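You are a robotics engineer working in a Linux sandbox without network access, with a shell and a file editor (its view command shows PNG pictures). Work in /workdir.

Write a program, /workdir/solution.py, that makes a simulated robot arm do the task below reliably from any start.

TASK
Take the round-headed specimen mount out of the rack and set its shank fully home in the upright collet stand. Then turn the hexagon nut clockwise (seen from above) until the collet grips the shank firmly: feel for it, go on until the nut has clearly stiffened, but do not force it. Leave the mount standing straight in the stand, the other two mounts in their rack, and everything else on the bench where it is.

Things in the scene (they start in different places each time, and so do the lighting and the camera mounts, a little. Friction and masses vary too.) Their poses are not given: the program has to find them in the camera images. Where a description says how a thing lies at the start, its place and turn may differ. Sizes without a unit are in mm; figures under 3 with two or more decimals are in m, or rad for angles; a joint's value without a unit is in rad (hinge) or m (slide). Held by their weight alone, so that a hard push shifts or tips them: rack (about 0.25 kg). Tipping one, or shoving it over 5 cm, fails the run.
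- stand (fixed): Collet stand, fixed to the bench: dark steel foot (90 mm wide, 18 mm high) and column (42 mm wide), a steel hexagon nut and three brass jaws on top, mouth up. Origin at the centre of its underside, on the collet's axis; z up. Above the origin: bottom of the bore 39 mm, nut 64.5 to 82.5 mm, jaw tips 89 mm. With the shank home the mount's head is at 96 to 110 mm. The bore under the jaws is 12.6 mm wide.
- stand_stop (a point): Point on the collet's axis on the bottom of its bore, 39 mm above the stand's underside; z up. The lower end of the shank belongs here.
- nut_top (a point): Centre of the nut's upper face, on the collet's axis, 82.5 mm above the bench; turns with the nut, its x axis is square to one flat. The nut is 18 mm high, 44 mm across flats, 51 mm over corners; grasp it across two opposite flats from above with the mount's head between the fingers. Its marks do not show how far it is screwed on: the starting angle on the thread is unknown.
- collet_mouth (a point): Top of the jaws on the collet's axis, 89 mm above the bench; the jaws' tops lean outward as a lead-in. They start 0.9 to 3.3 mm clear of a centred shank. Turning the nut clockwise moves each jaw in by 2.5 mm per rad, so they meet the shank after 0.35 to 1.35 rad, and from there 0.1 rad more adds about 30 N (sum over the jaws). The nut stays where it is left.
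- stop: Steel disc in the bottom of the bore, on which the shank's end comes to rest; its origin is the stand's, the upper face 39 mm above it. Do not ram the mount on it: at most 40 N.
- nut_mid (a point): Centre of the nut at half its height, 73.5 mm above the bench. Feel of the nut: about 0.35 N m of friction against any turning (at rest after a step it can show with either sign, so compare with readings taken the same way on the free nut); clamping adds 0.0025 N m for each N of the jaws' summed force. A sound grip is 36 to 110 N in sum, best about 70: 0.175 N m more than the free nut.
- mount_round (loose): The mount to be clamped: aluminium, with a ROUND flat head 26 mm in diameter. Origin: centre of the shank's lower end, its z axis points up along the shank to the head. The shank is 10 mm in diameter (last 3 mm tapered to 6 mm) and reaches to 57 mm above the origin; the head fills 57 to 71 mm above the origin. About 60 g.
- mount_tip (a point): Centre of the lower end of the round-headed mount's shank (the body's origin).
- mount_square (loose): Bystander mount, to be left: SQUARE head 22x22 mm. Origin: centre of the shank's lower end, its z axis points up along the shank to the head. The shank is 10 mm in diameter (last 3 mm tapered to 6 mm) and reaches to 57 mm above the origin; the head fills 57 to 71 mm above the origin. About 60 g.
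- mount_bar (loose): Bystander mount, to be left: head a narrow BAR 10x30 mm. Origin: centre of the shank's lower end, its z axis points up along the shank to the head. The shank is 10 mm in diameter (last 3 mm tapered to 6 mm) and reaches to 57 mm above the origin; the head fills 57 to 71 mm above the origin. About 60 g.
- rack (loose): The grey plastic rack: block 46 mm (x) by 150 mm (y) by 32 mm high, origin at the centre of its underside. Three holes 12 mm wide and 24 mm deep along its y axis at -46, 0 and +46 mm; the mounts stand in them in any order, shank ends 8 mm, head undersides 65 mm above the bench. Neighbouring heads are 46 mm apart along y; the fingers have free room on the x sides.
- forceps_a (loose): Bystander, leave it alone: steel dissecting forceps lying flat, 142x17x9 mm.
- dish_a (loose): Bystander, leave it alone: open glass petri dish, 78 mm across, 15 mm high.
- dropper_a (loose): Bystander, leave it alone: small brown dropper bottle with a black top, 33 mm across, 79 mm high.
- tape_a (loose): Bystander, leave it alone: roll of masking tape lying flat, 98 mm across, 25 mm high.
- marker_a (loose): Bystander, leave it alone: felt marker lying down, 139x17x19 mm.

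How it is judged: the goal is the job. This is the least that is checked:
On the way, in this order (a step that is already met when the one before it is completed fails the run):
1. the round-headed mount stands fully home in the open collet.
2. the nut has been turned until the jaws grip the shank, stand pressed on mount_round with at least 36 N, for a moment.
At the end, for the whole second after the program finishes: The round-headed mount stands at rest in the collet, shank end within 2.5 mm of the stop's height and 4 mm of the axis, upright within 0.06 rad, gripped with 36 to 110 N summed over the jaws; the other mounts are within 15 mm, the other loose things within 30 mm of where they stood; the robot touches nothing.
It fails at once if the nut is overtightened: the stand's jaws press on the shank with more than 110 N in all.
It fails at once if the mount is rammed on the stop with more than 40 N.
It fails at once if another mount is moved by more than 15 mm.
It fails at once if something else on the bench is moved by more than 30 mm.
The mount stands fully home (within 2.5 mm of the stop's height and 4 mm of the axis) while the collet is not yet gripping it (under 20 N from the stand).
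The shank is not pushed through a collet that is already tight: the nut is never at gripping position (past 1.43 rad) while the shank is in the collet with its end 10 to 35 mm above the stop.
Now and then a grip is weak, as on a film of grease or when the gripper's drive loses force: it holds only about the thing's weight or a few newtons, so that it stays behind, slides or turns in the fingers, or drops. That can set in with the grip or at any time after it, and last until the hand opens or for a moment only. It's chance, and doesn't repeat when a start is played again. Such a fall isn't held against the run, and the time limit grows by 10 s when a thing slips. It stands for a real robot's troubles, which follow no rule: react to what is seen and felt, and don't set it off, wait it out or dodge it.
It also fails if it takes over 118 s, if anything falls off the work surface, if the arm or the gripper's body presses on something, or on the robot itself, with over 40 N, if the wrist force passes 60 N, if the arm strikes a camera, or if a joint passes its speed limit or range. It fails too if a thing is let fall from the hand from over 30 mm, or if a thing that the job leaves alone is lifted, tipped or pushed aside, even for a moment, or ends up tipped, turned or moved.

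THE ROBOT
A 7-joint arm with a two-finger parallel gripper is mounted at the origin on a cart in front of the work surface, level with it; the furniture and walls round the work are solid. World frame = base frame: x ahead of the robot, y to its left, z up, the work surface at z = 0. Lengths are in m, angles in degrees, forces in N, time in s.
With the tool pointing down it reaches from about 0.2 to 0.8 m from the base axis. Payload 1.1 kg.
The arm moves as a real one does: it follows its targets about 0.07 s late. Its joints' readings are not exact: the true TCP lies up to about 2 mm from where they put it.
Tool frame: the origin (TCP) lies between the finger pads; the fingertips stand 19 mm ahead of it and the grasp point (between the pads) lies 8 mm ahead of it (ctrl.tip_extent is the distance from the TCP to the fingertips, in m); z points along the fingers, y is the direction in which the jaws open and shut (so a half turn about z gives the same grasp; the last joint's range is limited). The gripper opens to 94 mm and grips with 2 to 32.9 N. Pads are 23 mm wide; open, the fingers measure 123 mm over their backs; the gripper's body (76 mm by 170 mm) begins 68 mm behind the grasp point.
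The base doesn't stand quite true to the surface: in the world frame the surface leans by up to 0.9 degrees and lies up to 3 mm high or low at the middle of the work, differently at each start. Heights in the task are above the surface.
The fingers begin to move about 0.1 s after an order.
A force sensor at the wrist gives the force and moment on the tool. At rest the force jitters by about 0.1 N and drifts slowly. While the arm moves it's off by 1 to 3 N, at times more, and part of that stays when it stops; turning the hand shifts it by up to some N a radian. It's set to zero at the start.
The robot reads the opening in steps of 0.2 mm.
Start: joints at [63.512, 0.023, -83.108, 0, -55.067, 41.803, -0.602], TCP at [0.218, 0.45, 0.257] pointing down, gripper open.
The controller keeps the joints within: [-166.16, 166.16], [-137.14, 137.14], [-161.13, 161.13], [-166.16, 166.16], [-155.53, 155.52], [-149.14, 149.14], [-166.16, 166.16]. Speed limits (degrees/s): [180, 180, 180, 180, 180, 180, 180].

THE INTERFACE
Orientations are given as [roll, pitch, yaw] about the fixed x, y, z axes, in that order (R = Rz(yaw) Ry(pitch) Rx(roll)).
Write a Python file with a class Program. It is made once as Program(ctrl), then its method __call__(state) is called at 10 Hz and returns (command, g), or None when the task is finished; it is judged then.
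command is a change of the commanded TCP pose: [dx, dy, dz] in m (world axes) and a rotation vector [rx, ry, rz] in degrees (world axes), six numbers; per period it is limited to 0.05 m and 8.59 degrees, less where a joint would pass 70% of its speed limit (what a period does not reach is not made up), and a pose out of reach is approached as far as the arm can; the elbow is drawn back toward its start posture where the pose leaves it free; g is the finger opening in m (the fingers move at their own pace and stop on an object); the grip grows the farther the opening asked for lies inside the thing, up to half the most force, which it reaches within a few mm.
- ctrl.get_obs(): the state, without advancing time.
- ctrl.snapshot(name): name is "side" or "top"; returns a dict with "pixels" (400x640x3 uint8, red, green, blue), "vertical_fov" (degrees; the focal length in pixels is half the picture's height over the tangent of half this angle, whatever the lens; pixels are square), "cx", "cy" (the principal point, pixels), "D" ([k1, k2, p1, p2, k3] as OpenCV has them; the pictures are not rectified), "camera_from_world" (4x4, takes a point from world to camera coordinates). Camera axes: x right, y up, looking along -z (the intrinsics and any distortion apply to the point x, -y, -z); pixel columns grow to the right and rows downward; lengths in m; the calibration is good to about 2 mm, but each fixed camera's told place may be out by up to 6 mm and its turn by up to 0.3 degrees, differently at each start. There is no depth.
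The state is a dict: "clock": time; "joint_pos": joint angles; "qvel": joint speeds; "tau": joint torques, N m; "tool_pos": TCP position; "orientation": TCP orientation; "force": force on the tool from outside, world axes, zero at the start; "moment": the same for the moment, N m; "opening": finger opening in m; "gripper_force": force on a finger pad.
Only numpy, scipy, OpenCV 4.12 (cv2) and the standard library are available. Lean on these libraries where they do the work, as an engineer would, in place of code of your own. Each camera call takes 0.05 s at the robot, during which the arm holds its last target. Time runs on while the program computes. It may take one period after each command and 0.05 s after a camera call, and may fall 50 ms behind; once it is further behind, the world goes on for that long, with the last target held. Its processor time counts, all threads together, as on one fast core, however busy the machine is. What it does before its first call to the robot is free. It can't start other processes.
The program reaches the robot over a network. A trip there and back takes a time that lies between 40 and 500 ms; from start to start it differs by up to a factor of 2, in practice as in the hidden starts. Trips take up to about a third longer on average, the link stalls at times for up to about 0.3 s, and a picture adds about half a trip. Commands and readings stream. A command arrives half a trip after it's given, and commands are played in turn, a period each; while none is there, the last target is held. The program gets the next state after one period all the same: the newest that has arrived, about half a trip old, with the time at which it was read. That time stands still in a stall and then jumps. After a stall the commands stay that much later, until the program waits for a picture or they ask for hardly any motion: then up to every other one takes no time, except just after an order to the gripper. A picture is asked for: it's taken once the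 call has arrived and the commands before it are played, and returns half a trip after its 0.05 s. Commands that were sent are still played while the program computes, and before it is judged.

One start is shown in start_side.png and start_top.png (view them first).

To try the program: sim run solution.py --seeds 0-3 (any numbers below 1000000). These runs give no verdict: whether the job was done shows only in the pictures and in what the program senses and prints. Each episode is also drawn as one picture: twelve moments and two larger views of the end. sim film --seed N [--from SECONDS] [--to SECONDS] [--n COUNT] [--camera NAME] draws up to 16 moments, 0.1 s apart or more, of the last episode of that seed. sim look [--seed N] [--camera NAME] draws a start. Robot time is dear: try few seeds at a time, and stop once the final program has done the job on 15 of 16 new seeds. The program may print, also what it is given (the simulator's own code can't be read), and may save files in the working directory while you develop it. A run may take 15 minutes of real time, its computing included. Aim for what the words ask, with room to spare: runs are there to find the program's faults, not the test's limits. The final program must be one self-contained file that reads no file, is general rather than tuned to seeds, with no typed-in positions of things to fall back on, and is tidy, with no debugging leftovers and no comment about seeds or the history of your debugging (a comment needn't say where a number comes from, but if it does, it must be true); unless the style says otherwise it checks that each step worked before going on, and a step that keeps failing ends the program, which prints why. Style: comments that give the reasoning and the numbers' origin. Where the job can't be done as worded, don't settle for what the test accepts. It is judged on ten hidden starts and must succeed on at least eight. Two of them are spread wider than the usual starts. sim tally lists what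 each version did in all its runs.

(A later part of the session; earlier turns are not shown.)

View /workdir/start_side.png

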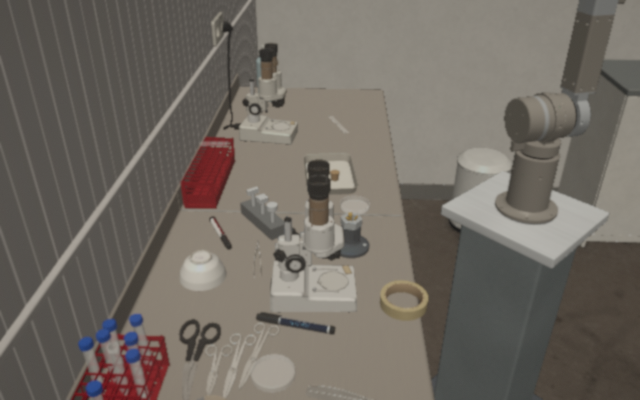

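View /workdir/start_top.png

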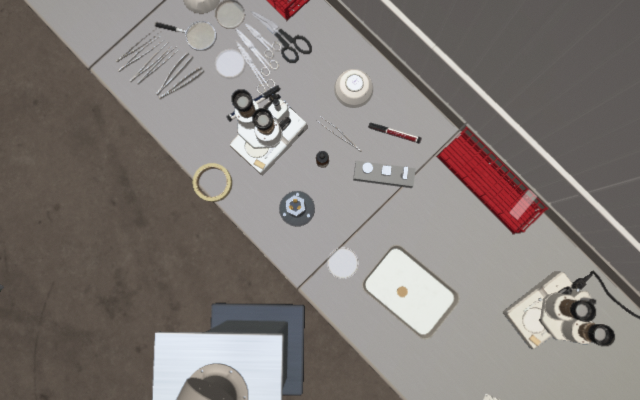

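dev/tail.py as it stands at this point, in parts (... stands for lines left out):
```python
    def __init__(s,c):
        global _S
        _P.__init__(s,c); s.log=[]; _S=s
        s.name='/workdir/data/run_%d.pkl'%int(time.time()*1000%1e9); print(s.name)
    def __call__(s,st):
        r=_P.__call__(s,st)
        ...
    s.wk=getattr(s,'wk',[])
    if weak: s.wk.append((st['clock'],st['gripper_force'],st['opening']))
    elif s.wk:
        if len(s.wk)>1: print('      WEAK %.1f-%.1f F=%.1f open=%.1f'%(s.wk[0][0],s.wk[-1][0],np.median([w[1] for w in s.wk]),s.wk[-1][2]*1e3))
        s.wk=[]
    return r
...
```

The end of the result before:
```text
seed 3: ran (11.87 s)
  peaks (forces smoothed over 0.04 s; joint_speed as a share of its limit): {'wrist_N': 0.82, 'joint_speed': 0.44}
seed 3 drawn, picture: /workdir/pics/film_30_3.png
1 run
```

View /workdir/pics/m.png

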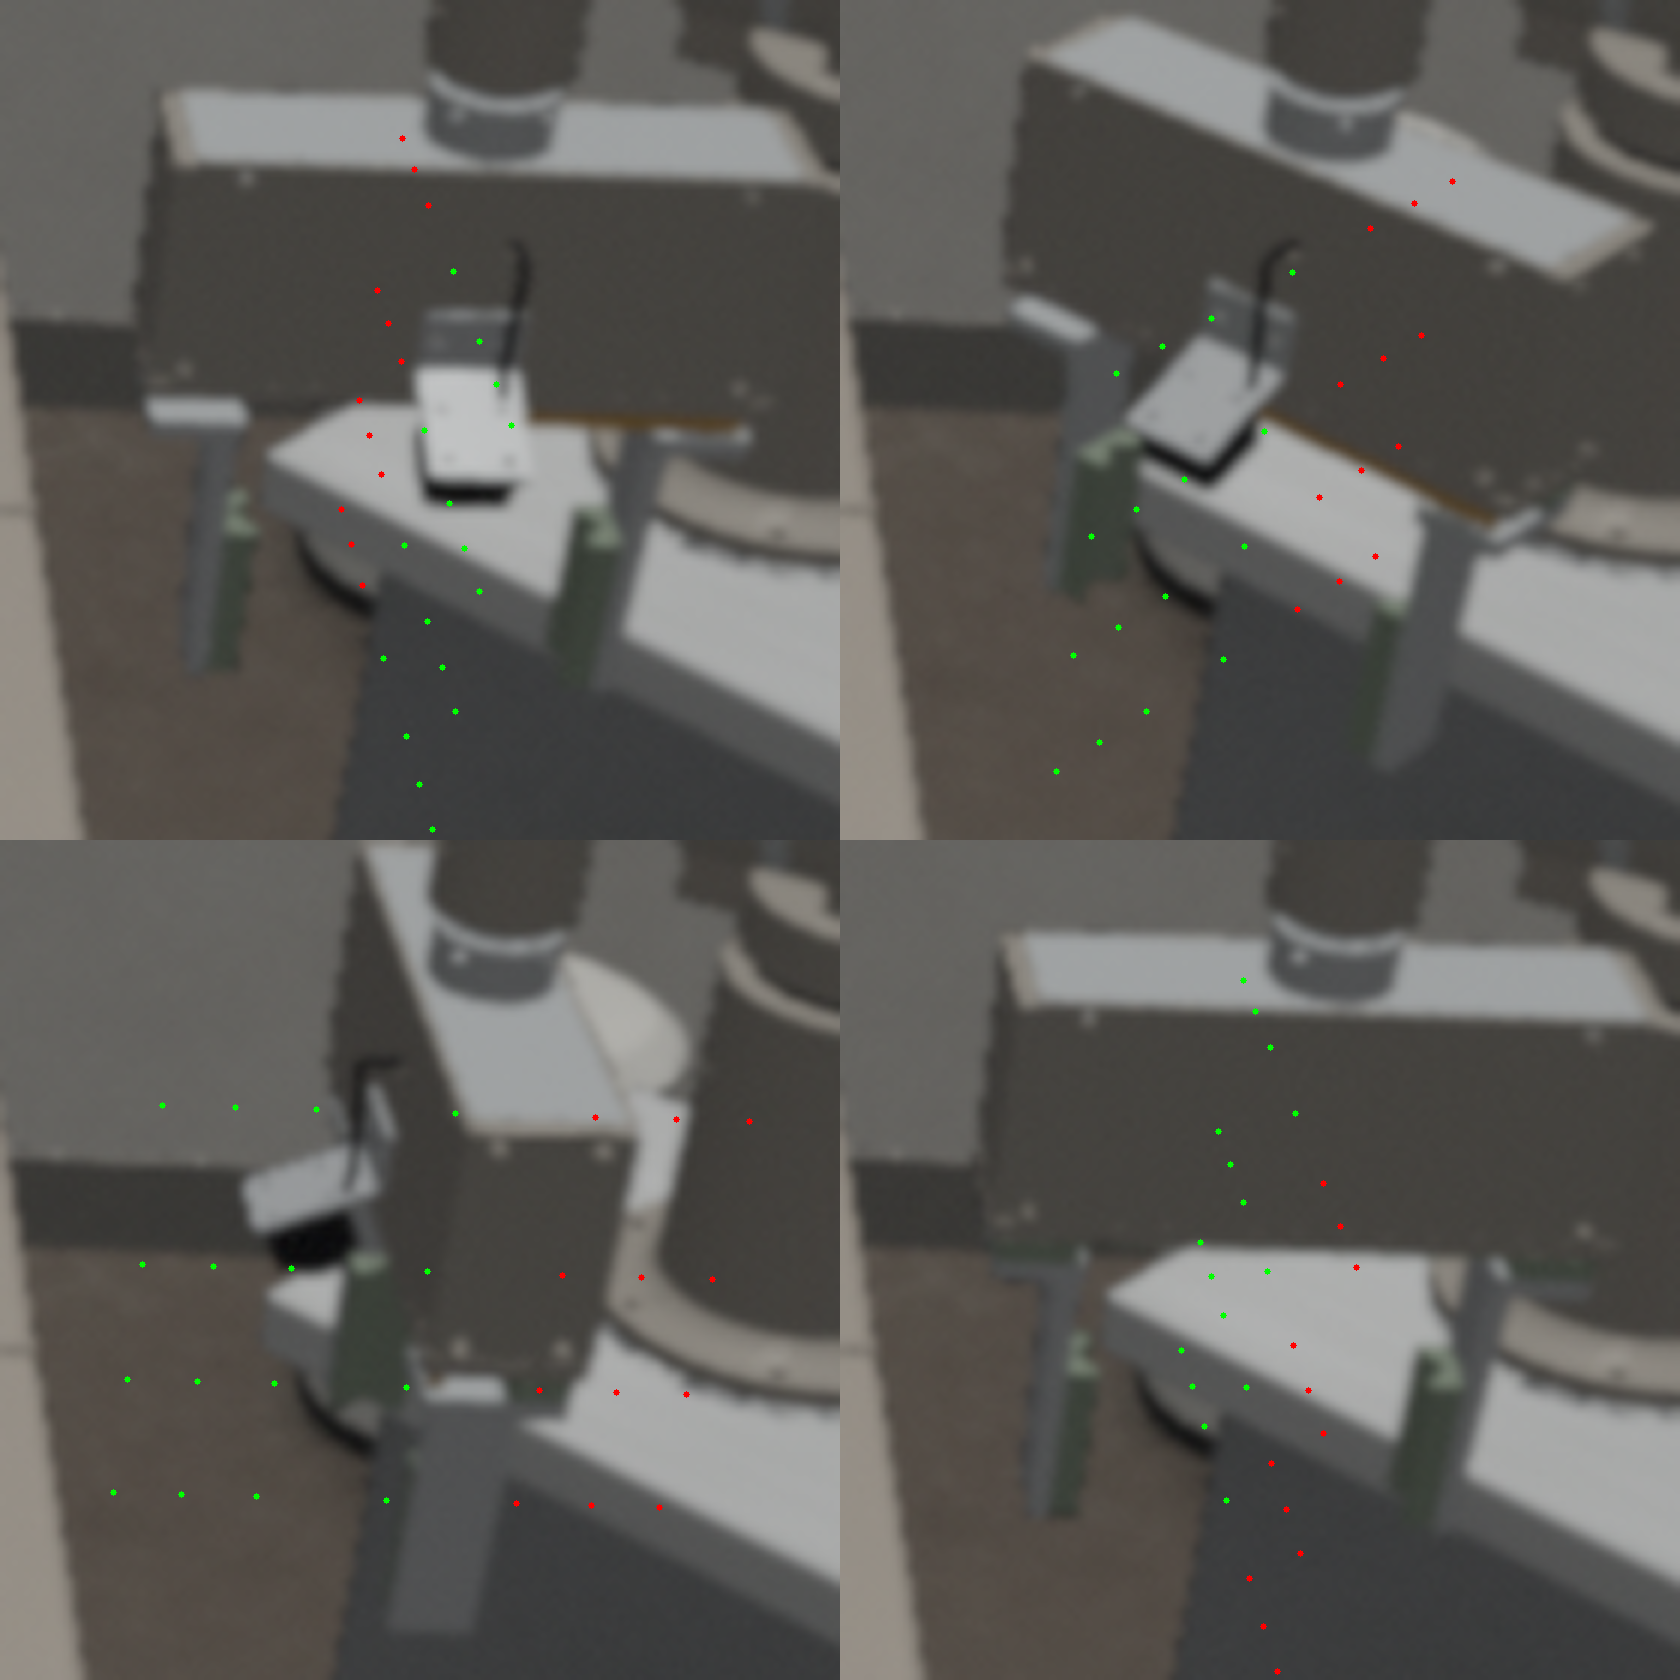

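```bash
cd /workdir; cat > solution.py <<'E'
"""Set the round-headed specimen mount in the collet stand and tighten the nut by feel.

1. One top picture gives the stand, the nut's turn, the rack and the order of the heads.
   (The side camera is not used: a microscope often hides the work from it.)
2. The camera may be over 10 mm out, but nearly alike at stand and rack. So the fingers feel
   for the stand, which is fixed, and the difference corrects everything that was seen.
3. The mount is lowered into the collet until it meets the stop, and is let go. A touch on its
   head confirms that it is home. If it slips from the fingers, it is looked for and taken again.
4. The nut is turned until its moment has risen by 0.175 N m over that of the free nut.

Lengths are in m and angles in rad.
"""
import itertools

import cv2
import numpy as np
from scipy.optimize import least_squares
from scipy.spatial.transform import Rotation
from scipy.special import ndtr

MM = 1e-3
DEG = np.pi / 180

# From the task description; heights are above the bench.
PERIOD = 0.1
REACH = (0.2, 0.8)
FOOT_RADIUS, FOOT_TOP, COLUMN_RADIUS = 45 * MM, 18 * MM, 21 * MM
NUT_FLATS, NUT_BOTTOM, NUT_TOP = 44 * MM, 64.5 * MM, 82.5 * MM
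JAW_TOP, STOP_TOP = 89 * MM, 39 * MM
RACK_HALF, RACK_TOP, HOLE_RADIUS, HOLE_BOTTOM = (23 * MM, 75 * MM), 32 * MM, 6 * MM, 8 * MM
RACK_HOLES = (-46 * MM, 0.0, 46 * MM)
HEAD_WIDTHS = {"round": 26 * MM, "square": 22 * MM, "bar": 30 * MM}     # along the rack's x
HEAD_DIAMETER, HEAD_HEIGHT = HEAD_WIDTHS["round"], 14 * MM
SHANK_RADIUS, SHANK_LENGTH = 5 * MM, 57 * MM
HEAD_BOTTOM = HOLE_BOTTOM + SHANK_LENGTH            # of a mount in the rack
HEAD_TOP = HEAD_BOTTOM + HEAD_HEIGHT
HOME_TOP = STOP_TOP + SHANK_LENGTH + HEAD_HEIGHT    # of the mount in the stand
BEST_RISE = 0.175       # N m over the free nut: 70 N on the shank (36 N is 0.09, 110 N is 0.275)

# A lying mount rests on its head's rim and on the start of the taper, 54 mm apart.
LYING_SLOPE = np.arctan((HEAD_DIAMETER / 2 - SHANK_RADIUS) / (54 * MM))
LYING_HEIGHT = HEAD_DIAMETER / 2 * np.cos(LYING_SLOPE) + HEAD_HEIGHT / 2 * np.sin(LYING_SLOPE)

# Measured on the robot.
RISE_PER_RAD = 0.9      # N m, once the jaws touch the shank
PAD_GIVE = 1.6 * MM     # by which the opening reads less than a head's width in a firm grip
FIRM_GRIP = 12.0        # N on a pad; a sound grip reads 16.4

TRAVEL_HEIGHT = 0.34    # of the fingertips; the microscopes are about 0.29 high
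TURN_SPEED = 50 * DEG   # mean per second; the peak stays under the limit of 8.59 degrees a period
CREEP = 8 * MM          # per second, when a contact is expected
NUT_GRASP = 68 * MM     # fingertip height: the pads cover 14 of the nut's 18 mm
OPEN_SEARCH = 84 * MM   # 16 mm round the nut's corners, for the camera's error
OPEN_NUT = 64 * MM      # 6 mm round the corners, once the axis has been felt
OPEN_HEAD = 44 * MM     # 9 mm round the head
OPEN_PROBE = 16 * MM    # the fingertips then lie over the jaws' tips, or over the head
SQUEEZE = 8 * MM        # an opening this far inside a thing gives the full grip


class Failure(Exception):
    """A step could not be done; the message says why."""


def unit(angle):
    return np.array([np.cos(angle), np.sin(angle)])


def azimuth(vector):
    return np.arctan2(vector[1], vector[0])


def local(points, origin, angle):
    """World xy points in the frame with the given origin and turn."""
    c, s = unit(angle)
    return (points - origin) @ np.array([[c, -s], [s, c]])


def wrap(angle, period):
    return (angle + period / 2) % period - period / 2


# ---------------------------------------------------------------- vision

# Outlines as signed distances (negative inside), centred on the origin.
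def disc(radius):
    return lambda p: np.hypot(p[..., 0], p[..., 1]) - radius


def box(half_x, half_y):
    return lambda p: np.maximum(np.abs(p[..., 0]) - half_x, np.abs(p[..., 1]) - half_y)


def hexagon(flats):
    normals = unit(np.array([0, 60, 120]) * DEG)
    return lambda p: np.abs(p @ normals).max(-1) - flats / 2


HEADS = {"round": disc(HEAD_DIAMETER / 2), "square": box(11 * MM, 11 * MM),
         "bar": box(15 * MM, 5 * MM)}

# Plan views cover the reach ahead of the robot; a cell is about a pixel of the top camera.
CELL = 2.5 * MM
PLAN = np.stack(np.meshgrid(np.arange(0.0, REACH[1] + 0.1, CELL),
                            np.arange(-REACH[1], REACH[1], CELL), indexing="ij"), -1)
IN_REACH = (disc(REACH[0])(PLAN) > 0) & (disc(REACH[1])(PLAN) < 0)


class View:
    """One picture with its calibration."""

    def __init__(self, shot):
        self.image = shot["pixels"].astype(np.float32)
        focal = self.image.shape[0] / 2 / np.tan(shot["vertical_fov"] * DEG / 2)
        self.K = np.array([[focal, 0, shot["cx"]], [0, focal, shot["cy"]], [0, 0, 1]])
        self.D = np.asarray(shot["D"], float)
        pose = np.diag([1.0, -1, -1]) @ np.asarray(shot["camera_from_world"])[:3]  # OpenCV's axes
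        self.R, self.t = pose[:, :3], pose[:, 3]

    def pixel(self, xy, z):
        point = np.r_[xy, z][None]
        return cv2.projectPoints(point, cv2.Rodrigues(self.R)[0], self.t, self.K, self.D)[0].ravel()

    def plan(self, z):
        """The picture laid on the level plane at height z, indexed like PLAN."""
        x0, y0 = PLAN[0, 0]
        cell_to_world = np.array([[0, CELL, x0], [CELL, 0, y0], [0, 0, z], [0, 0, 1]])
        ray_to_cell = np.linalg.inv(np.c_[self.R, self.t] @ cell_to_world)
        maps = cv2.initUndistortRectifyMap(self.K, self.D, ray_to_cell, np.eye(3),
                                           PLAN.shape[1::-1], cv2.CV_32FC1)
        return cv2.remap(self.image, *maps, cv2.INTER_LINEAR, borderMode=cv2.BORDER_REPLICATE)


class Patch:
    """The pixels within an outline, for fitting a drawing of a thing to them.

    The thing is drawn as layers of one colour each. Colours change from start to start, so
    they are solved for (linearly) at every trial pose, and only the shapes count.
    """

    BLUR = 1.2 * MM     # softness of an edge in the pictures, about half a pixel

    def __init__(self, view, outline, origin, angle, z):
        h, w = view.image.shape[:2]
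        u, v = view.pixel(origin, z).astype(int)
        us, vs = np.meshgrid(np.arange(max(u - 50, 0), min(u + 50, w)),
                             np.arange(max(v - 50, 0), min(v + 50, h)))
        pixels = np.c_[us.ravel(), vs.ravel()]
        rays = cv2.undistortPoints(pixels[:, None].astype(float), view.K, view.D)[:, 0]
        rays = np.c_[rays, np.ones(len(rays))] @ view.R
        self.eye, self.slope = -view.R.T @ view.t, rays[:, :2] / rays[:, 2:]
        keep = outline(local(self.at(z), origin, angle)) < 0
        self.slope = self.slope[keep]
        self.colours = view.image[pixels[keep, 1], pixels[keep, 0]].astype(float)

    def at(self, z):
        """Where the pixels' rays pass height z."""
        return self.eye[:2] + self.slope * (z - self.eye[2])

    def cover(self, outline, origin, angle, *heights):
        """Share of each pixel covered by the outline, swept through the given heights."""
        distance = np.min([outline(local(self.at(z), origin, angle)) for z in heights], 0)
        return ndtr(-distance / self.BLUR)

    def misfit(self, layers):
        """Colour errors of the best mix of the layers and a plain background."""
        A = np.array(layers + [np.ones(len(self.colours))]).T
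        normal = A.T @ A + 1e-6 * np.eye(A.shape[1])    # a layer may be out of sight
        return (A @ np.linalg.solve(normal, A.T @ self.colours) - self.colours).ravel()

    def fit(self, draw, start):
        """Best pose (x, y, angles) for draw(), and the share of contrast it leaves unexplained."""
        soft = 10       # grey levels; larger errors (seams, glints, clutter) count less
        scale = np.r_[MM, MM, np.full(len(start) - 2, 2 * DEG)]
        result = least_squares(lambda q: self.misfit(draw(self, start + q * scale)),
                               np.zeros(len(start)), loss="soft_l1", f_scale=soft,
                               ftol=1e-4, max_nfev=20)
        contrast = self.colours - np.median(self.colours, 0)
        return start + result.x * scale, result.cost / np.sum(soft * (np.hypot(soft, contrast) - soft))


def stacked(layers):
    """What stays visible of each layer when the later ones lie on top."""
    free, visible = 1.0, []
    for layer in layers[::-1]:
        visible.append(free * layer)
        free = free * (1 - layer)
    return visible


def kernel_grid(radius):
    n = int(radius / CELL)
    steps = np.arange(-n, n + 1) * CELL
    return np.stack(np.meshgrid(steps, steps, indexing="ij"), -1)


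def mean_over(image, mask):
    return cv2.filter2D(image, -1, (mask / mask.sum()).astype(np.float32))


def best_pose(score_at, angles, allowed=IN_REACH):
    """The place and angle (x, y, angle) with the highest score; score_at(angle) is a plan."""
    scores = np.array([np.where(allowed, score_at(angle), -np.inf) for angle in angles])
    k, i, j = np.unravel_index(scores.argmax(), scores.shape)
    return np.r_[PLAN[i, j], angles[k]]


def draw_stand(patch, pose):
    axis, nut, thirds = pose[:2], pose[2], pose[3] + np.array([0, 120, 240]) * DEG
    # The sizes of the bolts, the nut's hole and the jaws were read off the pictures.
    return stacked([
        patch.cover(disc(FOOT_RADIUS), axis, 0, 0, FOOT_TOP),
        sum(patch.cover(disc(4 * MM), axis + 36 * MM * unit(a), 0, FOOT_TOP) for a in thirds),
        patch.cover(disc(COLUMN_RADIUS), axis, 0, FOOT_TOP, 40 * MM, NUT_BOTTOM),
        patch.cover(hexagon(NUT_FLATS), axis, nut, NUT_TOP),
        patch.cover(hexagon(29 * MM), axis, nut, NUT_TOP),
        sum(patch.cover(box(4 * MM, 4 * MM), axis + 11 * MM * unit(a), a, JAW_TOP) for a in thirds)])


def find_stand(view):
    """Axis of the stand, and a direction square to a flat of the nut."""
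    # Roughly: a dark disc of the foot's size with brass above its middle.
    r = np.linalg.norm(kernel_grid(55 * MM), axis=-1)
    grey = np.log(view.plan(FOOT_TOP).mean(-1) + 10)
    dark = (mean_over(grey, (r > 48 * MM) & (r < 55 * MM))
            - mean_over(grey, (r > 35 * MM) & (r < 43 * MM)))
    jaws = view.plan(JAW_TOP)
    yellow = (jaws[..., 0] - jaws[..., 2]) / (jaws.mean(-1) + 10)
    brass = mean_over(yellow, r < 14 * MM) - mean_over(yellow, (r > 17 * MM) & (r < 30 * MM))
    pose = np.r_[best_pose(lambda _: dark.clip(0) * brass.clip(0), [0.0]), 0.0]

    # Exactly: try turns of the stand (threefold) and of the nut (sixfold), then fit all.
    patch = Patch(view, disc(FOOT_RADIUS + 7 * MM), pose[:2], 0, FOOT_TOP)
    for index, period in ((3, 120 * DEG), (2, 60 * DEG)):
        trials = np.tile(pose, (10, 1))
        trials[:, index] = np.arange(10) * period / 10
        pose = min(trials, key=lambda trial: np.sum(patch.misfit(draw_stand(patch, trial)) ** 2))
    pose, unexplained = patch.fit(draw_stand, pose)
    if unexplained > 0.5:       # the stand leaves 0.1 to 0.2
        raise Failure("nothing in the top picture looks like the stand")
    return pose[:2], pose[2]


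def edge_field(image):
    """Edge strength (saturating at 1), and that times cos and sin of twice its direction."""
    gx = cv2.Sobel(image, -1, 0, 1, scale=1 / 8)
    gy = cv2.Sobel(image, -1, 1, 0, scale=1 / 8)
    xx, yy, xy = (gx * gx).mean(-1), (gy * gy).mean(-1), (gx * gy).mean(-1)
    total = xx + yy + 2.5 ** 2      # a slope of 2.5 grey levels a cell, above the noise, counts half
    return (xx + yy) / total, (xx - yy) / total, 2 * xy / total


def outline_score(field, distance):
    """How well the edges follow an outline, given as a kernel of signed distances."""
    turn = 2 * azimuth(np.gradient(distance))
    weight = np.exp(-0.5 * (distance / (2 * MM)) ** 2)
    weight /= weight.sum()
    return sum(cv2.filter2D(part, -1, (weight * wave(turn)).astype(np.float32))
               for part, wave in ((field[1], np.cos), (field[2], np.sin)))


def rack_holes(pose):
    return [pose[:2] + y * unit(pose[2] + 90 * DEG) for y in RACK_HOLES]


def find_rack(view):
    """Rough pose of the rack: its outline, three head-sized rings above, bare bench around.

    Only edges are used, since the rack may be lighter or darker than the bench and the heads.
    """
    low = edge_field(view.plan(RACK_TOP))
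    rings = outline_score(edge_field(view.plan(HEAD_TOP)), disc(12 * MM)(kernel_grid(20 * MM)))
    grid = kernel_grid(88 * MM)

    def score_at(angle):
        block = box(*RACK_HALF)(local(grid, 0, angle))
        heads = np.mean([np.roll(rings, np.round(hole / CELL).astype(int), (0, 1))
                         for hole in rack_holes(np.r_[0, 0, angle])], 0)
        clutter = mean_over(low[0], (block > 8 * MM) & (block < 13 * MM))
        return outline_score(low, block) + heads - clutter

    return best_pose(score_at, np.arange(-90, 90, 5) * DEG)


def draw_rack(patch, pose, order):
    """The rack with the named heads in its holes; None leaves a hole empty."""
    centre, angle, holes, block = pose[:2], pose[2], rack_holes(pose), box(*RACK_HALF)
    mounts = [(HEADS[name], hole) for name, hole in zip(order, holes) if name]
    shanks = sum(patch.cover(disc(SHANK_RADIUS), hole, 0, RACK_TOP, 50 * MM) if name
                 else patch.cover(disc(HOLE_RADIUS), hole, 0, RACK_TOP)
                 for name, hole in zip(order, holes))
    # Side and top of a head are separate layers. That also draws its dark rim, which is all
    # that shows of a head on a rack of its own colour.
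    sides = sum(patch.cover(head, hole, angle, HEAD_BOTTOM, HEAD_TOP) for head, hole in mounts)
    tops = sum(patch.cover(head, hole, angle, HEAD_TOP) for head, hole in mounts)
    free = (1 - sides) * (1 - shanks)
    return [free * patch.cover(block, centre, angle, 0, RACK_TOP),
            free * patch.cover(block, centre, angle, RACK_TOP)] + stacked([shanks, sides, tops])


def fit_rack(view, pose, orders):
    """Exact pose of the rack, and the given orders of its heads with the best fitting first."""
    patch = Patch(view, box(*np.add(RACK_HALF, 11 * MM)), pose[:2], pose[2], RACK_TOP)
    fits = {order: patch.fit(lambda p, q: draw_rack(p, q, order), pose) for order in orders}
    ranked = sorted(fits, key=lambda order: fits[order][1])
    pose, unexplained = fits[ranked[0]]
    if unexplained > 0.7:       # the undisturbed rack leaves under 0.2
        raise Failure("nothing in the top picture looks like the rack")
    return pose, ranked


def find_furniture(view, stand, rack):
    """Centres of the big pale things on the bench, such as the microscopes.

    The listed things are all lower than the gripper's body comes at the rack or the stand.
    The bench's equipment is not, and one picture gives no heights: what is big counts as tall.
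    """
    grey = view.plan(0.1).mean(-1)
    bench = np.median(grey[disc(0.15)(PLAN - (stand + rack[:2]) / 2) < 0])
    pale = (grey > 1.2 * bench) & (box(*RACK_HALF)(local(PLAN, rack[:2], rack[2])) > 30 * MM)
    pale = cv2.morphologyEx(pale.astype(np.uint8), cv2.MORPH_OPEN, np.ones((2, 2)))
    pale = cv2.morphologyEx(pale, cv2.MORPH_CLOSE, np.ones((9, 9)))
    _, _, stats, centres = cv2.connectedComponentsWithStats(pale)
    big = stats[1:, cv2.CC_STAT_AREA] * CELL ** 2 > 0.007       # the petri dish covers 0.005 m2
    return PLAN[0, 0] + centres[1:][big, ::-1] * CELL


def lying_outline(points):
    """A lying mount from above: the head round the origin, the shank along x."""
    head = box(HEAD_HEIGHT / 2, HEAD_DIAMETER / 2)(points)
    shank = box(SHANK_LENGTH / 2, SHANK_RADIUS)(points - ((HEAD_HEIGHT + SHANK_LENGTH) / 2, 0))
    return np.minimum(head, shank)


def find_lying_mount(change, near):
    """Pose (head's centre, direction of the shank) of the mount in a picture of changes."""
    plan = change.plan(LYING_HEIGHT)[..., 0]
    grid = kernel_grid(75 * MM)

    def score_at(angle):
        distance = lying_outline(local(grid, 0, angle))
        return mean_over(plan, distance < 0) - mean_over(plan, (distance > 2 * MM) & (distance < 8 * MM))

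    pose = best_pose(score_at, np.arange(0, 360, 6) * DEG, IN_REACH & near)
    patch = Patch(change, lambda p: lying_outline(p) - 9 * MM, pose[:2], pose[2], LYING_HEIGHT)
    pose, unexplained = patch.fit(lambda p, q: [p.cover(lying_outline, q[:2], q[2], LYING_HEIGHT)], pose)
    if unexplained > 0.6:
        raise Failure("the mount fell and is not to be seen lying on the bench")
    return pose


# ---------------------------------------------------------------- arm

def hand_rotation(heading, tilt):
    """Heading: direction in which the fingers open. Tilt: 0 points them down, and a positive
    tilt swings them up towards heading - 90 degrees."""
    return Rotation.from_euler("ZXY", [heading + 90 * DEG, 180 * DEG, -tilt])


def relaxed_heading(xy):
    """The heading at xy with the last joint in the middle of its range."""
    return azimuth(xy) + 90 * DEG


class Arm:
    """Motion primitives, each a generator that yields one command per period.

    Positions are those of the point midway between the fingertips. Readings come late by an
    unknown and changing time, so every wait is for something that shows in them.
    """

    def __init__(self, state, tip_extent):
        self.state, self.tip_extent = state, tip_extent
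        self.target, self.opening, self.tilt = self.tip, state["opening"], 0.0
        self.heading = relaxed_heading(self.target)
        self.heading = self.read_heading()

    @property
    def rotation(self):
        return Rotation.from_euler("xyz", self.state["orientation"], degrees=True)

    @property
    def tip(self):
        return self.state["tool_pos"] + self.rotation.apply([0, 0, self.tip_extent])

    def read_heading(self):
        return self.heading + wrap(azimuth(self.rotation.apply([0, 1, 0])) - self.heading, 360 * DEG)

    def step(self, target=None, heading=None, tilt=None):
        old_target, old = self.target, hand_rotation(self.heading, self.tilt)
        self.target = self.target if target is None else target
        self.heading = self.heading if heading is None else heading
        self.tilt = self.tilt if tilt is None else tilt
        new, tip = hand_rotation(self.heading, self.tilt), [0, 0, self.tip_extent]
        yield np.r_[self.target - old_target - new.apply(tip) + old.apply(tip),
                    (new * old.inv()).as_rotvec(degrees=True)]

    def wait_for(self, done, seconds):
        """Hold still until done(previous reading) is true of a new one; False if it never is."""
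        end = self.state["clock"] + seconds
        while self.state["clock"] < end:
            before = self.state
            yield from self.step()
            if self.state["clock"] > before["clock"] and done(before):
                return True
        return False

    def average(self, count=2):
        """Mean force, moment about the vertical and fingertip position over new readings."""
        rows = []
        for _ in range(count):
            yield from self.wait_for(lambda _: True, 1.0)
            rows.append(np.r_[self.state["force"], self.state["moment"][2], self.tip])
        mean = np.mean(rows, 0)
        return mean[:3], mean[3], mean[4:]

    def follow(self, path, length, speed, heading=None, tilt=None):
        """Run along path(0..1) at a mean speed, starting and stopping smoothly."""
        start = np.array([self.heading, self.tilt])
        turn = np.array([self.heading if heading is None else heading,
                         self.tilt if tilt is None else tilt]) - start
        # The square root holds the acceleration to 0.8 m/s2. Tilting moves the whole arm, so
        # it gets half the speed of turning.
        seconds = max(length / speed, np.hypot(turn[0], 2 * turn[1]) / TURN_SPEED,
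                      2.5 * np.sqrt(length), PERIOD)
        for u in np.linspace(0, 1, int(np.ceil(seconds / PERIOD)) + 1)[1:]:
            u = (1 - np.cos(np.pi * u)) / 2
            yield from self.step(path(u), *(start + u * turn))

    def move(self, xy=None, z=None, heading=None, tilt=None, speed=0.15, bow=(0, 0)):
        """A straight move, or one bowed sideways by the given vector half way."""
        start = self.target
        goal = np.r_[start[:2] if xy is None else xy, start[2] if z is None else z]
        yield from self.follow(lambda u: start + u * (goal - start) + 4 * u * (1 - u) * np.r_[bow, 0],
                               np.linalg.norm(goal - start) + np.linalg.norm(bow), speed, heading, tilt)

    def swing(self, xy, heading):
        """A long move to the travel height over xy, on an arc round the base."""
        start = np.array([np.hypot(*self.target[:2]), azimuth(self.target), self.target[2]])
        change = np.array([np.hypot(*xy), azimuth(xy), TRAVEL_HEIGHT]) - start

        def path(u):
            radius, angle, z = start + u * change
            return np.r_[radius * unit(angle), z]

        length = np.linalg.norm(change * (1, max(start[0], np.hypot(*xy)), 1))
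        yield from self.follow(path, length, 0.25, heading)

    def settle(self):
        """Wait until the readings show the hand at rest on its target."""
        goal = hand_rotation(self.heading, self.tilt)

        def within(distance, angle):
            return (np.linalg.norm(self.tip - self.target) < distance
                    and (goal * self.rotation.inv()).magnitude() < angle)

        # Friction in the joints leaves the hand up to about 3 mm off its target.
        yield from self.wait_for(
            lambda before: within(3.5 * MM, 0.8 * DEG)
            and np.linalg.norm(self.state["tool_pos"] - before["tool_pos"]) < 0.4 * MM, 2.5)
        if not within(8 * MM, 3 * DEG):
            raise Failure("the arm did not reach its target")

    def set_opening(self, opening):
        """Move the fingers and wait until they are there or have stopped on something."""
        start, self.opening = self.state["opening"], opening

        def stopped(before):
            now = self.state["opening"]
            return (abs(now - opening) < 2 * MM
                    or (abs(now - start) > 1 * MM and abs(now - before["opening"]) < 0.3 * MM))

        yield from self.wait_for(stopped, 2.0)

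    def lower(self, z, speed, limit, give_way=False):
        """Go down to z from rest. Returns the height at which `limit` N pushed back, or None.

        The target leads the last reading by 5 mm at most (0.4 s of travel on fast moves),
        however late that reading is; at about 4 N/mm this bounds the force of a slow contact.
        With give_way the hand also follows sideways forces.
        """
        yield from self.settle()
        rest, _, _ = yield from self.average()
        lead = max(5 * MM, 0.4 * speed)
        end = self.state["clock"] + 2 * (self.target[2] - z) / speed + 1.5
        while self.state["clock"] < end and self.tip[2] > z + 1.5 * MM:
            force, xy = self.state["force"] - rest, self.target[:2]
            if force[2] > limit:
                height = self.tip[2]
                yield from self.step(np.r_[xy, height + 1 * MM])    # take the load off
                return height
            if give_way and np.hypot(*force[:2]) > 2.5:     # N; less may be the sensor's error
                xy = xy + 0.05 * MM * force[:2]             # slow enough for a reading 0.6 s late
            down = max(self.target[2] - speed * PERIOD, self.tip[2] - lead, z)
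            yield from self.step(np.r_[xy, min(down, self.target[2])])
        return None


# ---------------------------------------------------------------- the job

def turn_on_nut(opening):
    """Angle by which the pads are askew to the nut's flats, from how far they are held open."""
    corners = NUT_FLATS / np.cos(30 * DEG)
    return 30 * DEG - np.arccos(np.clip(opening, NUT_FLATS, corners) / corners)


class Program:
    def __init__(self, ctrl):
        self.ctrl = ctrl
        self.arm = None
        self.steps = self.run()

    def __call__(self, state):
        if self.arm is None:
            self.arm = Arm(state, self.ctrl.tip_extent)
        self.arm.state = state
        command = next(self.steps, None)
        return None if command is None else (command, self.arm.opening)

    def say(self, text):
        print(f"{self.arm.state['clock']:5.1f} s  {text}")

    def run(self):
        try:
            self.survey()
            yield from self.feel_stand()
            yield from self.load_mount()
            yield from self.tighten()
            self.say("done")
        except Failure as why:
            self.say(f"giving up: {why}")
        # Straight up, clear of everything; a mount still in the fingers is kept there.
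        yield from self.arm.move(z=max(self.arm.target[2], HOME_TOP + 50 * MM))
        yield from self.arm.wait_for(lambda _: self.arm.tip[2] > self.arm.target[2] - 5 * MM, 2.0)

    # ------------------------------------------------------------ where things are

    def survey(self):
        self.first_view = view = View(self.ctrl.snapshot("top"))
        self.stand_seen, self.flat = find_stand(view)
        self.rack, self.orders = fit_rack(view, find_rack(view), itertools.permutations(HEADS))
        self.furniture = find_furniture(view, self.stand_seen, self.rack)
        self.axis, self.bench = self.stand_seen, 0.0
        self.say(f"stand at {self.axis.round(3)}, rack at {self.rack[:2].round(3)} "
                 f"with heads {', '.join(self.orders[0])}")

    def corrected(self, seen):
        """A place seen by the camera, in the arm's coordinates."""
        return seen + self.axis - self.stand_seen

    def to_furniture(self, xy):
        return min(self.corrected(self.furniture) - xy, key=np.linalg.norm, default=np.ones(2))

    def free_headings(self, xy):
        """Middle and half-width of the range of headings that the hand may take low down at xy."""
        # The body's corners sweep a circle of 93 mm, and a microscope's upper part reaches
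        # about 55 mm from its middle. With under 20 mm between them the hand stays broadside.
        relaxed, towards = relaxed_heading(xy), self.to_furniture(xy)
        if np.linalg.norm(towards) > 0.17:
            return relaxed, 80 * DEG
        return relaxed + wrap(azimuth(towards) + 90 * DEG - relaxed, 180 * DEG), 40 * DEG

    def cross_to(self, xy, heading):
        """A level move, bowed away from the furniture so that the hand can turn on the way."""
        towards = self.to_furniture((self.arm.target[:2] + xy) / 2)
        distance = np.linalg.norm(towards)
        yield from self.arm.move(xy, heading=heading, bow=-towards / distance * max(0.19 - distance, 0))

    def feel_stand(self):
        """Find the stand's axis and the bench's height in the arm's own coordinates."""
        arm = self.arm
        middle, _ = self.free_headings(self.axis)
        # Two directions 60 degrees apart, both across flats or both across corners.
        headings = middle + wrap(self.flat - middle, 30 * DEG) + np.array([30, -30]) * DEG
        width = NUT_FLATS / np.cos(wrap(headings[0] - self.flat, 60 * DEG))

        arm.opening = OPEN_SEARCH
        yield from arm.swing(self.axis, headings[0])
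        yield from arm.move(z=JAW_TOP + 10 * MM)
        if (yield from arm.lower(NUT_GRASP, 0.025, limit=6)) is not None:
            raise Failure("the fingers landed on something beside the nut")
        along = []
        for heading in headings:
            yield from arm.move(self.axis, NUT_GRASP, heading)
            along.append((yield from self.feel_nut(width)))
        self.axis = np.linalg.solve(unit(headings).T, along)

        yield from arm.move(self.axis, JAW_TOP + 10 * MM, middle)
        height = yield from self.feel_top(JAW_TOP - 10 * MM)
        if height is None:
            raise Failure("the collet's jaws were not felt where they should be")
        self.bench = height - JAW_TOP
        self.say(f"stand felt {((self.axis - self.stand_seen) / MM).round(1)} mm from where it "
                 f"was seen, bench at {self.bench / MM:.1f} mm")

    def feel_nut(self, width):
        """Position of the nut's centre along the heading, from closing the fingers on it.

        The wrist gives about 1 mm for 3 N, so the fingers pull the hand to the nut's middle.
        If they stop short with one pad on, the extra opening is twice the remaining offset
        and the force tells on which side.
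        """
        arm = self.arm
        across = unit(arm.heading)
        for _ in range(4):
            yield from arm.settle()
            rest, _, _ = yield from arm.average()
            yield from arm.set_opening(width - SQUEEZE)
            force, _, tip = yield from arm.average()
            gap = arm.state["opening"] - width
            position = tip[:2] @ across + np.sign((force - rest)[:2] @ across) * max(gap, 0) / 2
            self.axis = self.axis + (position - self.axis @ across) * across
            yield from arm.set_opening(OPEN_SEARCH)
            if -2.5 * MM < gap < 1 * MM:        # the rounded corners measure 1 mm less
                return position
            yield from arm.move(self.axis)
        raise Failure(f"the fingers close on something {gap / MM:+.1f} mm off the nut's width")

    def feel_top(self, lowest):
        """Height at which the nearly shut fingers touch something under them, or None."""
        yield from self.arm.settle()
        yield from self.arm.set_opening(OPEN_PROBE)
        return (yield from self.arm.lower(lowest, CREEP, limit=2.5))

    # ------------------------------------------------------------ the mount

    def load_mount(self):
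        """Get the mount home in the collet, from wherever it is or comes to lie."""
        place, pose = "rack", None
        for _ in range(4):
            if place == "rack":
                shank_end, tilt = yield from self.pick_from_rack()
            elif place == "bench":
                shank_end, tilt = yield from self.pick_from_bench(pose)
            if place == "stand" or (self.holding() and (yield from self.insert(shank_end, tilt))):
                if (yield from self.is_home()):
                    return
            place, pose = yield from self.look_for_mount()
            self.say(f"the mount is not home; it is seen in or on the {place}")
        raise Failure("the mount could not be set home in four tries")

    def holding(self):
        return self.arm.state["opening"] > HEAD_DIAMETER - SQUEEZE + 2 * MM

    def grip_head(self):
        """Close on a head, anew if the grip is felt to be weak. Returns width and hand position."""
        arm = self.arm
        for _ in range(3):
            yield from arm.settle()
            yield from arm.set_opening(HEAD_DIAMETER - SQUEEZE)
            _, _, tip = yield from arm.average()
            if arm.state["gripper_force"] > FIRM_GRIP:
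                return arm.state["opening"] + PAD_GIVE, tip
            self.say(f"the grip on the head is only {arm.state['gripper_force']:.1f} N; taking it again")
            yield from arm.set_opening(OPEN_HEAD)
        raise Failure("the fingers get no firm grip on the head")

    def pick_from_rack(self):
        """Lift the mount out. Returns its shank's end in hand axes and the tilt that holds it upright."""
        arm = self.arm
        while True:
            hole = self.orders[0].index("round")
            head = self.corrected(rack_holes(self.rack)[hole])
            middle, room = self.free_headings(head)
            heading = middle + wrap(self.rack[2] - middle, 180 * DEG)
            # To keep off the furniture the hand may come 20 degrees askew: the fingers then
            # still clear the neighbouring heads by about 10 mm.
            heading += np.clip(np.clip(heading, middle - room, middle + room) - heading, -20 * DEG, 20 * DEG)
            yield from arm.move(z=max(arm.target[2], self.bench + JAW_TOP + 25 * MM))
            arm.opening = OPEN_HEAD
            yield from self.cross_to(head, heading)
            yield from arm.move(z=self.bench + HEAD_TOP + 8 * MM)
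            # Fingertips level with the head's underside: at home they stay 7 mm above the jaws.
            if (yield from arm.lower(self.bench + HEAD_BOTTOM, 0.025, limit=5)) is not None:
                raise Failure("the fingers landed on something in the rack")
            width, tip = yield from self.grip_head()
            felt = min(HEAD_WIDTHS, key=lambda name: abs(HEAD_WIDTHS[name] - width))
            if felt == "round":
                break
            self.say(f"this head is {width / MM:.1f} mm wide: it is the {felt} one")
            yield from arm.set_opening(OPEN_HEAD)
            self.orders = [order for order in self.orders if order[hole] == felt]
            if not self.orders:
                raise Failure("no head in the rack has the round one's width")
        shank_end = self.in_hand(np.r_[head, self.bench + HOLE_BOTTOM], tip)
        yield from arm.move(z=arm.target[2] + 30 * MM, speed=0.04)      # gently out of the hole
        yield from arm.move(z=self.bench + JAW_TOP + 16 * MM + shank_end[2])
        yield from arm.settle()
        return shank_end, 0.0

    def pick_from_bench(self, pose):
        """Take a lying mount by its head from above; it stands upright once the hand is nearly level."""
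        arm = self.arm
        head, direction = self.corrected(pose[:2]), pose[2]
        relaxed = relaxed_heading(head)
        heading, side = relaxed + wrap(direction - 90 * DEG - relaxed, 360 * DEG), 1
        if abs(heading - relaxed) > 150 * DEG:      # too near the last joint's limit
            heading, side = relaxed + wrap(heading - relaxed, 180 * DEG), -1
        middle, room = self.free_headings(head)
        if room < 80 * DEG and abs(wrap(heading - middle, 180 * DEG)) > room + 15 * DEG:
            raise Failure("the fallen mount lies too near the furniture for the hand")
        yield from arm.swing(head, heading)
        yield from arm.move(z=self.bench + 50 * MM)
        # Touch the bench beside the head, to know how high on the pads the head will be.
        floor = yield from arm.lower(self.bench - 8 * MM, 0.015, limit=3.5)
        if floor is None or floor > self.bench + 8 * MM:
            raise Failure("the fingers cannot get down beside the fallen mount")
        yield from arm.move(z=floor + 3 * MM)
        _, tip = yield from self.grip_head()
        along = np.r_[np.cos(LYING_SLOPE) * unit(arm.heading + side * 90 * DEG), -np.sin(LYING_SLOPE)]
        shank_end = self.in_hand(np.r_[head, floor + LYING_HEIGHT] + (HEAD_HEIGHT / 2 + SHANK_LENGTH) * along, tip)
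        yield from arm.move(z=self.bench + JAW_TOP + 90 * MM)       # room for the shank to hang down
        yield from arm.settle()
        return shank_end, side * (90 * DEG - LYING_SLOPE)

    def in_hand(self, point, tip):
        """A point of the gripped mount in hand axes; the pads have centred it between them."""
        return hand_rotation(self.arm.heading, 0).inv().apply(point - tip) * (1, 0, 1)

    def insert(self, shank_end, tilt):
        """Lower the shank into the collet and let go. False if the mount is lost on the way."""
        arm = self.arm
        middle, room = self.free_headings(self.axis)
        if tilt:
            # A level hand pointing straight out would bring the wrist too near the base. It points
            # 45 degrees to one side, towards the furniture, which keeps the wrist away from that.
            side = np.sign(wrap(azimuth(self.to_furniture(self.axis)) - azimuth(self.axis), 360 * DEG))
            heading = relaxed_heading(self.axis) + side * (45 * DEG - 180 * DEG * (tilt < 0))
        else:
            heading = np.clip(arm.heading, middle - room, middle + room)
        home = np.r_[self.axis, self.bench + STOP_TOP] - hand_rotation(heading, tilt).apply(shank_end)
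        mouth = home[2] + JAW_TOP - STOP_TOP
        yield from self.cross_to(home[:2], heading)
        # 16 mm above the mouth, as the mount may have slid down by as much as its head is high.
        yield from arm.move(z=mouth + 16 * MM, tilt=tilt)

        # If the shank lands beside the mouth, try beside that: chiefly along the pads, where
        # they do not centre the head and let it swing.
        for shift in np.array([(0, 0), (0, 3.5), (0, -3.5), (3.5, 0), (-3.5, 0), (0, 7), (0, -7)]) * MM:
            yield from arm.move(home[:2] + local(shift, 0, -heading))
            height = yield from arm.lower(home[2] - 6 * MM, 0.0125, limit=6, give_way=True)
            if not self.holding():
                return False
            # A weak grip lets the mount slide in the fingers, and no contact is felt at all.
            if height is None or height < home[2] + HEAD_HEIGHT + 2 * MM:
                break
            self.say(f"the shank is stopped {(height - home[2]) / MM:.0f} mm short of home; trying again")
            yield from arm.move(z=max(height, mouth) + 5 * MM, speed=0.04)
        else:
            raise Failure("the shank does not enter the collet")
        yield from arm.settle()
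        yield from arm.set_opening(OPEN_HEAD)
        if tilt:
            yield from arm.move(z=self.bench + HOME_TOP + 40 * MM)
            yield from arm.move(tilt=0.0)
            yield from arm.move(heading=middle)
        return True

    def is_home(self):
        """Touch the head's top: it shows that the mount is there and how deep it stands."""
        arm, top = self.arm, self.bench + HOME_TOP
        middle, room = self.free_headings(self.axis)
        yield from arm.move(z=max(arm.target[2], top + 8 * MM))
        if arm.target[2] > TRAVEL_HEIGHT - MM:
            yield from arm.swing(self.axis, middle)
        yield from arm.move(self.axis, top + 8 * MM)
        height = yield from self.feel_top(top - 8 * MM)
        yield from arm.move(z=top + 8 * MM)
        yield from arm.settle()
        if height is None:
            return False
        self.say(f"head's top felt {(height - top) / MM:+.1f} mm from its height at home")
        return -4 * MM < height - top < 1.5 * MM    # a mount at home reads about 1 mm low

    def look_for_mount(self):
        """Take the arm out of the picture. Returns "rack", "stand" or "bench", and a pose for that."""
        arm = self.arm
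        yield from arm.move(z=TRAVEL_HEIGHT, tilt=0.0, speed=0.2)
        arm.opening = OPEN_HEAD
        aside = 0.4 * unit(azimuth(self.axis) + 45 * DEG)       # towards where the arm started
        yield from arm.swing(aside, relaxed_heading(aside))
        yield from arm.settle()
        shot = self.ctrl.snapshot("top")
        view = View(shot)

        full = self.orders[0]
        taken = tuple(None if name == "round" else name for name in full)
        self.rack, ranked = fit_rack(view, self.rack, [full, taken])
        if ranked[0] == full:
            return "rack", None
        # What has changed since the first picture; 20 grey levels count fully, noise is about 1.
        difference = np.abs(view.image - self.first_view.image).max(-1, keepdims=True)
        change = View({**shot, "pixels": np.clip(difference * 5, 0, 100)})
        if Patch(change, disc(HEAD_DIAMETER / 2), self.stand_seen, 0, HOME_TOP).colours.mean() > 60:
            return "stand", None
        near = (disc(0.3)(PLAN - (self.stand_seen + self.rack[:2]) / 2) < 0)
        return "bench", find_lying_mount(change, near)

    # ------------------------------------------------------------ the nut

    def tighten(self):
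        """Turn the nut clockwise, in as many strokes as room and grip need, until it has stiffened."""
        arm = self.arm
        middle, room = self.free_headings(self.axis)
        self.free_moments, self.turned = [], 0.0
        yield from arm.set_opening(OPEN_NUT)
        for _ in range(7):
            # The pair of flats that lies farthest anticlockwise within the room.
            self.flat = middle + room - (middle + room - self.flat) % (60 * DEG)
            yield from arm.move(self.axis, heading=self.flat)
            yield from arm.move(z=self.bench + NUT_GRASP)
            yield from arm.settle()
            _, zero, _ = yield from arm.average(4)      # the sensor drifts: zero it for each stroke
            yield from arm.set_opening(NUT_FLATS - SQUEEZE)
            try:
                if (yield from self.stroke(middle - room, zero)):
                    return
            finally:
                arm.opening = OPEN_NUT
            yield from arm.set_opening(OPEN_NUT)
        raise Failure("the fingers keep slipping on the nut")

    def read_nut(self, moment):
        """Follow the nut's angle. Returns the moment's rise over the free nut's, or None on a slip."""
        arm = self.arm
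        askew = turn_on_nut(arm.state["opening"])
        slipped = askew > 2 * DEG
        flat = arm.read_heading() + np.sign(moment) * askew * slipped
        self.turned, self.flat = self.turned + self.flat - flat, flat
        if slipped:
            return None
        # The jaws meet the shank after 0.35 to 1.35 rad: the first 0.26 rad show the free nut.
        if self.turned < 0.26 or len(self.free_moments) < 3:
            if self.turned > 1.5 * DEG and arm.state["gripper_force"] > FIRM_GRIP:
                self.free_moments.append(moment)
            return 0.0
        return moment - np.median(self.free_moments)

    def stroke(self, last_heading, zero):
        """One turn with one grip, at most to last_heading. True if the nut is tight."""
        arm = self.arm
        turn = 2 * DEG      # little at first: an earlier stroke may have left the nut nearly tight
        while True:
            yield from arm.step(heading=max(arm.heading - turn, last_heading))
            yield from arm.wait_for(lambda _: arm.read_heading() - arm.heading < 0.8 * DEG, 1.5)
            _, moment, _ = yield from arm.average(4)
            rise = self.read_nut(moment - zero)
            if rise is None:
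                self.say("the fingers slipped on the nut; taking it again")
                return False
            if rise > BEST_RISE - 0.02:
                self.say(f"nut turned {self.turned:.2f} rad, moment {rise:.3f} N m over the free "
                         f"nut's {np.median(self.free_moments):.3f}: about {rise / 0.0025:.0f} N")
                return True
            if self.turned > 1.35 + 0.45:       # the latest contact, and enough for over 110 N
                raise Failure("the nut has turned far enough but does not stiffen")
            if arm.heading <= last_heading:
                return False
            if rise > 0.03:
                turn = min((BEST_RISE - rise) / RISE_PER_RAD, 6 * DEG)
            else:
                yield from self.run_down(last_heading, zero)
                turn = 0.0

    def run_down(self, last_heading, zero):
        """Turn steadily until the jaws begin to bite, the fingers slip or the room ends.

        The hand leads the last reading by 6 degrees at most, so however late the readings
        come it stops at a rise of about 0.14 N m or less.
        """
        arm = self.arm
        end = arm.state["clock"] + 15
        while arm.heading > last_heading and self.turned < 1.35 + 0.45:
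            goal = max(arm.heading - 1.2 * DEG, arm.read_heading() - 6 * DEG, last_heading)
            yield from arm.step(heading=min(goal, arm.heading))
            rise = self.read_nut(arm.state["moment"][2] - zero)
            if rise is None or rise > 0.04:
                return
            if arm.state["clock"] > end:
                raise Failure("the hand does not turn")
E
python3 - <<'E'
s=open('/workdir/solution.py').read()
s=s.replace("""            try:
                if (yield from self.stroke(middle - room, zero)):
                    return
            finally:
                arm.opening = OPEN_NUT
            yield from arm.set_opening(OPEN_NUT)
""","""            try:
                tight = yield from self.stroke(middle - room, zero)
            except Failure:
                yield from arm.set_opening(OPEN_NUT)
                raise
            yield from arm.set_opening(OPEN_NUT)
            if tight:
                return
""")
open('/workdir/solution.py','w').write(s)
E
cat > dev/tail.py <<'E'

import pickle,time
_P=Program
class Program(_P):
    def __init__(s,c):
        _P.__init__(s,c); s.log=[]; s.wk=[]; s.shots=[]
        s.name='/workdir/data/run_%d.pkl'%int(time.time()*1000%1e9); print(s.name)
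        class C:
            tip_extent=c.tip_extent
            def snapshot(_,n):
                r=c.snapshot(n); s.shots.append(r); pickle.dump(s.shots,open(s.name.replace('run_','shots_'),'wb')); return r
        s.ctrl=C()
    def __call__(s,st):
        r=_P.__call__(s,st)
        g=s.steps;n=[]
        while g is not None and hasattr(g,'gi_code'): n.append(g.gi_code.co_name); g=g.gi_yieldfrom
        s.log.append(('/'.join(x[:6] for x in n[1:4]),s.arm.target-hand_rotation(s.arm.heading,s.arm.tilt).apply([0,0,.019]),s.arm.heading-1.5*np.pi,s.arm.opening,st))
        if r is None or len(s.log)%100==0: pickle.dump(s.log,open(s.name,'wb'))
        weak=s.arm.opening<st['opening']-.004 and 0.05<st['gripper_force']<15
        if weak: s.wk.append((st['clock'],st['gripper_force'],st['opening']))
        elif s.wk:
            if len(s.wk)>1: print('      WEAK %.1f-%.1f F=%.1f open=%.1f'%(s.wk[0][0],s.wk[-1][0],np.median([w[1] for w in s.wk]),s.wk[-1][2]*1e3))
            s.wk=[]
        return r
E
cat > dev/drop.py <<'E'

# test rig: lay the mount on the bench beside the stand-rack line, then let the program recover
_Q=Program
class Program(_Q):
    dropped=False
    def insert(s,shank_end,tilt):
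        if s.dropped: return (yield from _Q.insert(s,shank_end,tilt))
        s.dropped=True; arm=s.arm
        h=arm.target[:2]; xy=s.axis+(h-s.axis)*FRAC
        yield from s.cross_to(xy,arm.heading)
        yield from arm.settle()
        yield from arm.set_opening(0.04); yield from arm.set_opening(0.018)
        return False
FRAC=0.42
E
cat > dev/tv.py <<'E'
import sys;sys.path.insert(0,'/workdir')
from cam import load,fs
from solution import *
import time
for i in range(int(sys.argv[1]),int(sys.argv[2])):
    t0=time.process_time();v=View(load(i)['top']);s,n=find_stand(v);r,o=fit_rack(v,find_rack(v),itertools.permutations(HEADS));F=find_furniture(v,s,r)
    print(i,s.round(3),round(n/DEG%60,1),r.round(3),[''.join(x[0] for x in q) for q in o[:2]],F[np.argmin(np.linalg.norm(F-[.6,-.1],axis=1))].round(3),round(time.process_time()-t0,1))
E
OMP_NUM_THREADS=1 python3 dev/tv.py 0 6; cat solution.py dev/tail.py dev/drop.py > dev/t.py; sim run dev/t.py --seeds 1
```

```text
0 [ 0.435 -0.297] 46.8 [ 0.495 -0.444  0.117] ['rsb', 'srb'] [ 0.634 -0.111] 3.3
1 [ 0.406 -0.234] 51.5 [ 0.451 -0.475 -0.056] ['sbr', 'rbs'] [ 0.626 -0.107] 3.2
2 [ 0.435 -0.114] 17.7 [ 0.515 -0.274 -0.251] ['srb', 'rsb'] [ 0.634 -0.111] 3.1
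3 [ 0.421 -0.306] 29.3 [ 0.49  -0.476 -0.19 ] ['sbr', 'rbs'] [ 0.627 -0.118] 3.0
4 [ 0.517 -0.254] 54.4 [ 0.525 -0.483 -0.261] ['bsr', 'brs'] [ 0.63  -0.115] 4.4
5 [ 0.462 -0.221] 1.6 [ 0.486 -0.421 -0.188] ['brs', 'bsr'] [ 0.627 -0.111] 3.9
seed 1: ran (36.56 s, 1.32 s of it while the program computed)
  peaks (forces smoothed over 0.04 s; joint_speed as a share of its limit): {'wrist_N': 19.01, 'joint_speed': 0.43}
  printed:
    /workdir/data/run_222871139.pkl
      0.0 s  stand at [ 0.406 -0.234], rack at [ 0.451 -0.475] with heads square, bar, round
     20.2 s  stand felt [ 5.5 -6.6] mm from where it was seen, bench at 1.9 mm
     34.2 s  giving up: the mount fell and is not to be seen lying on the bench
seed 1 drawn, picture: /workdir/pics/film_31_1.png
1 run
```

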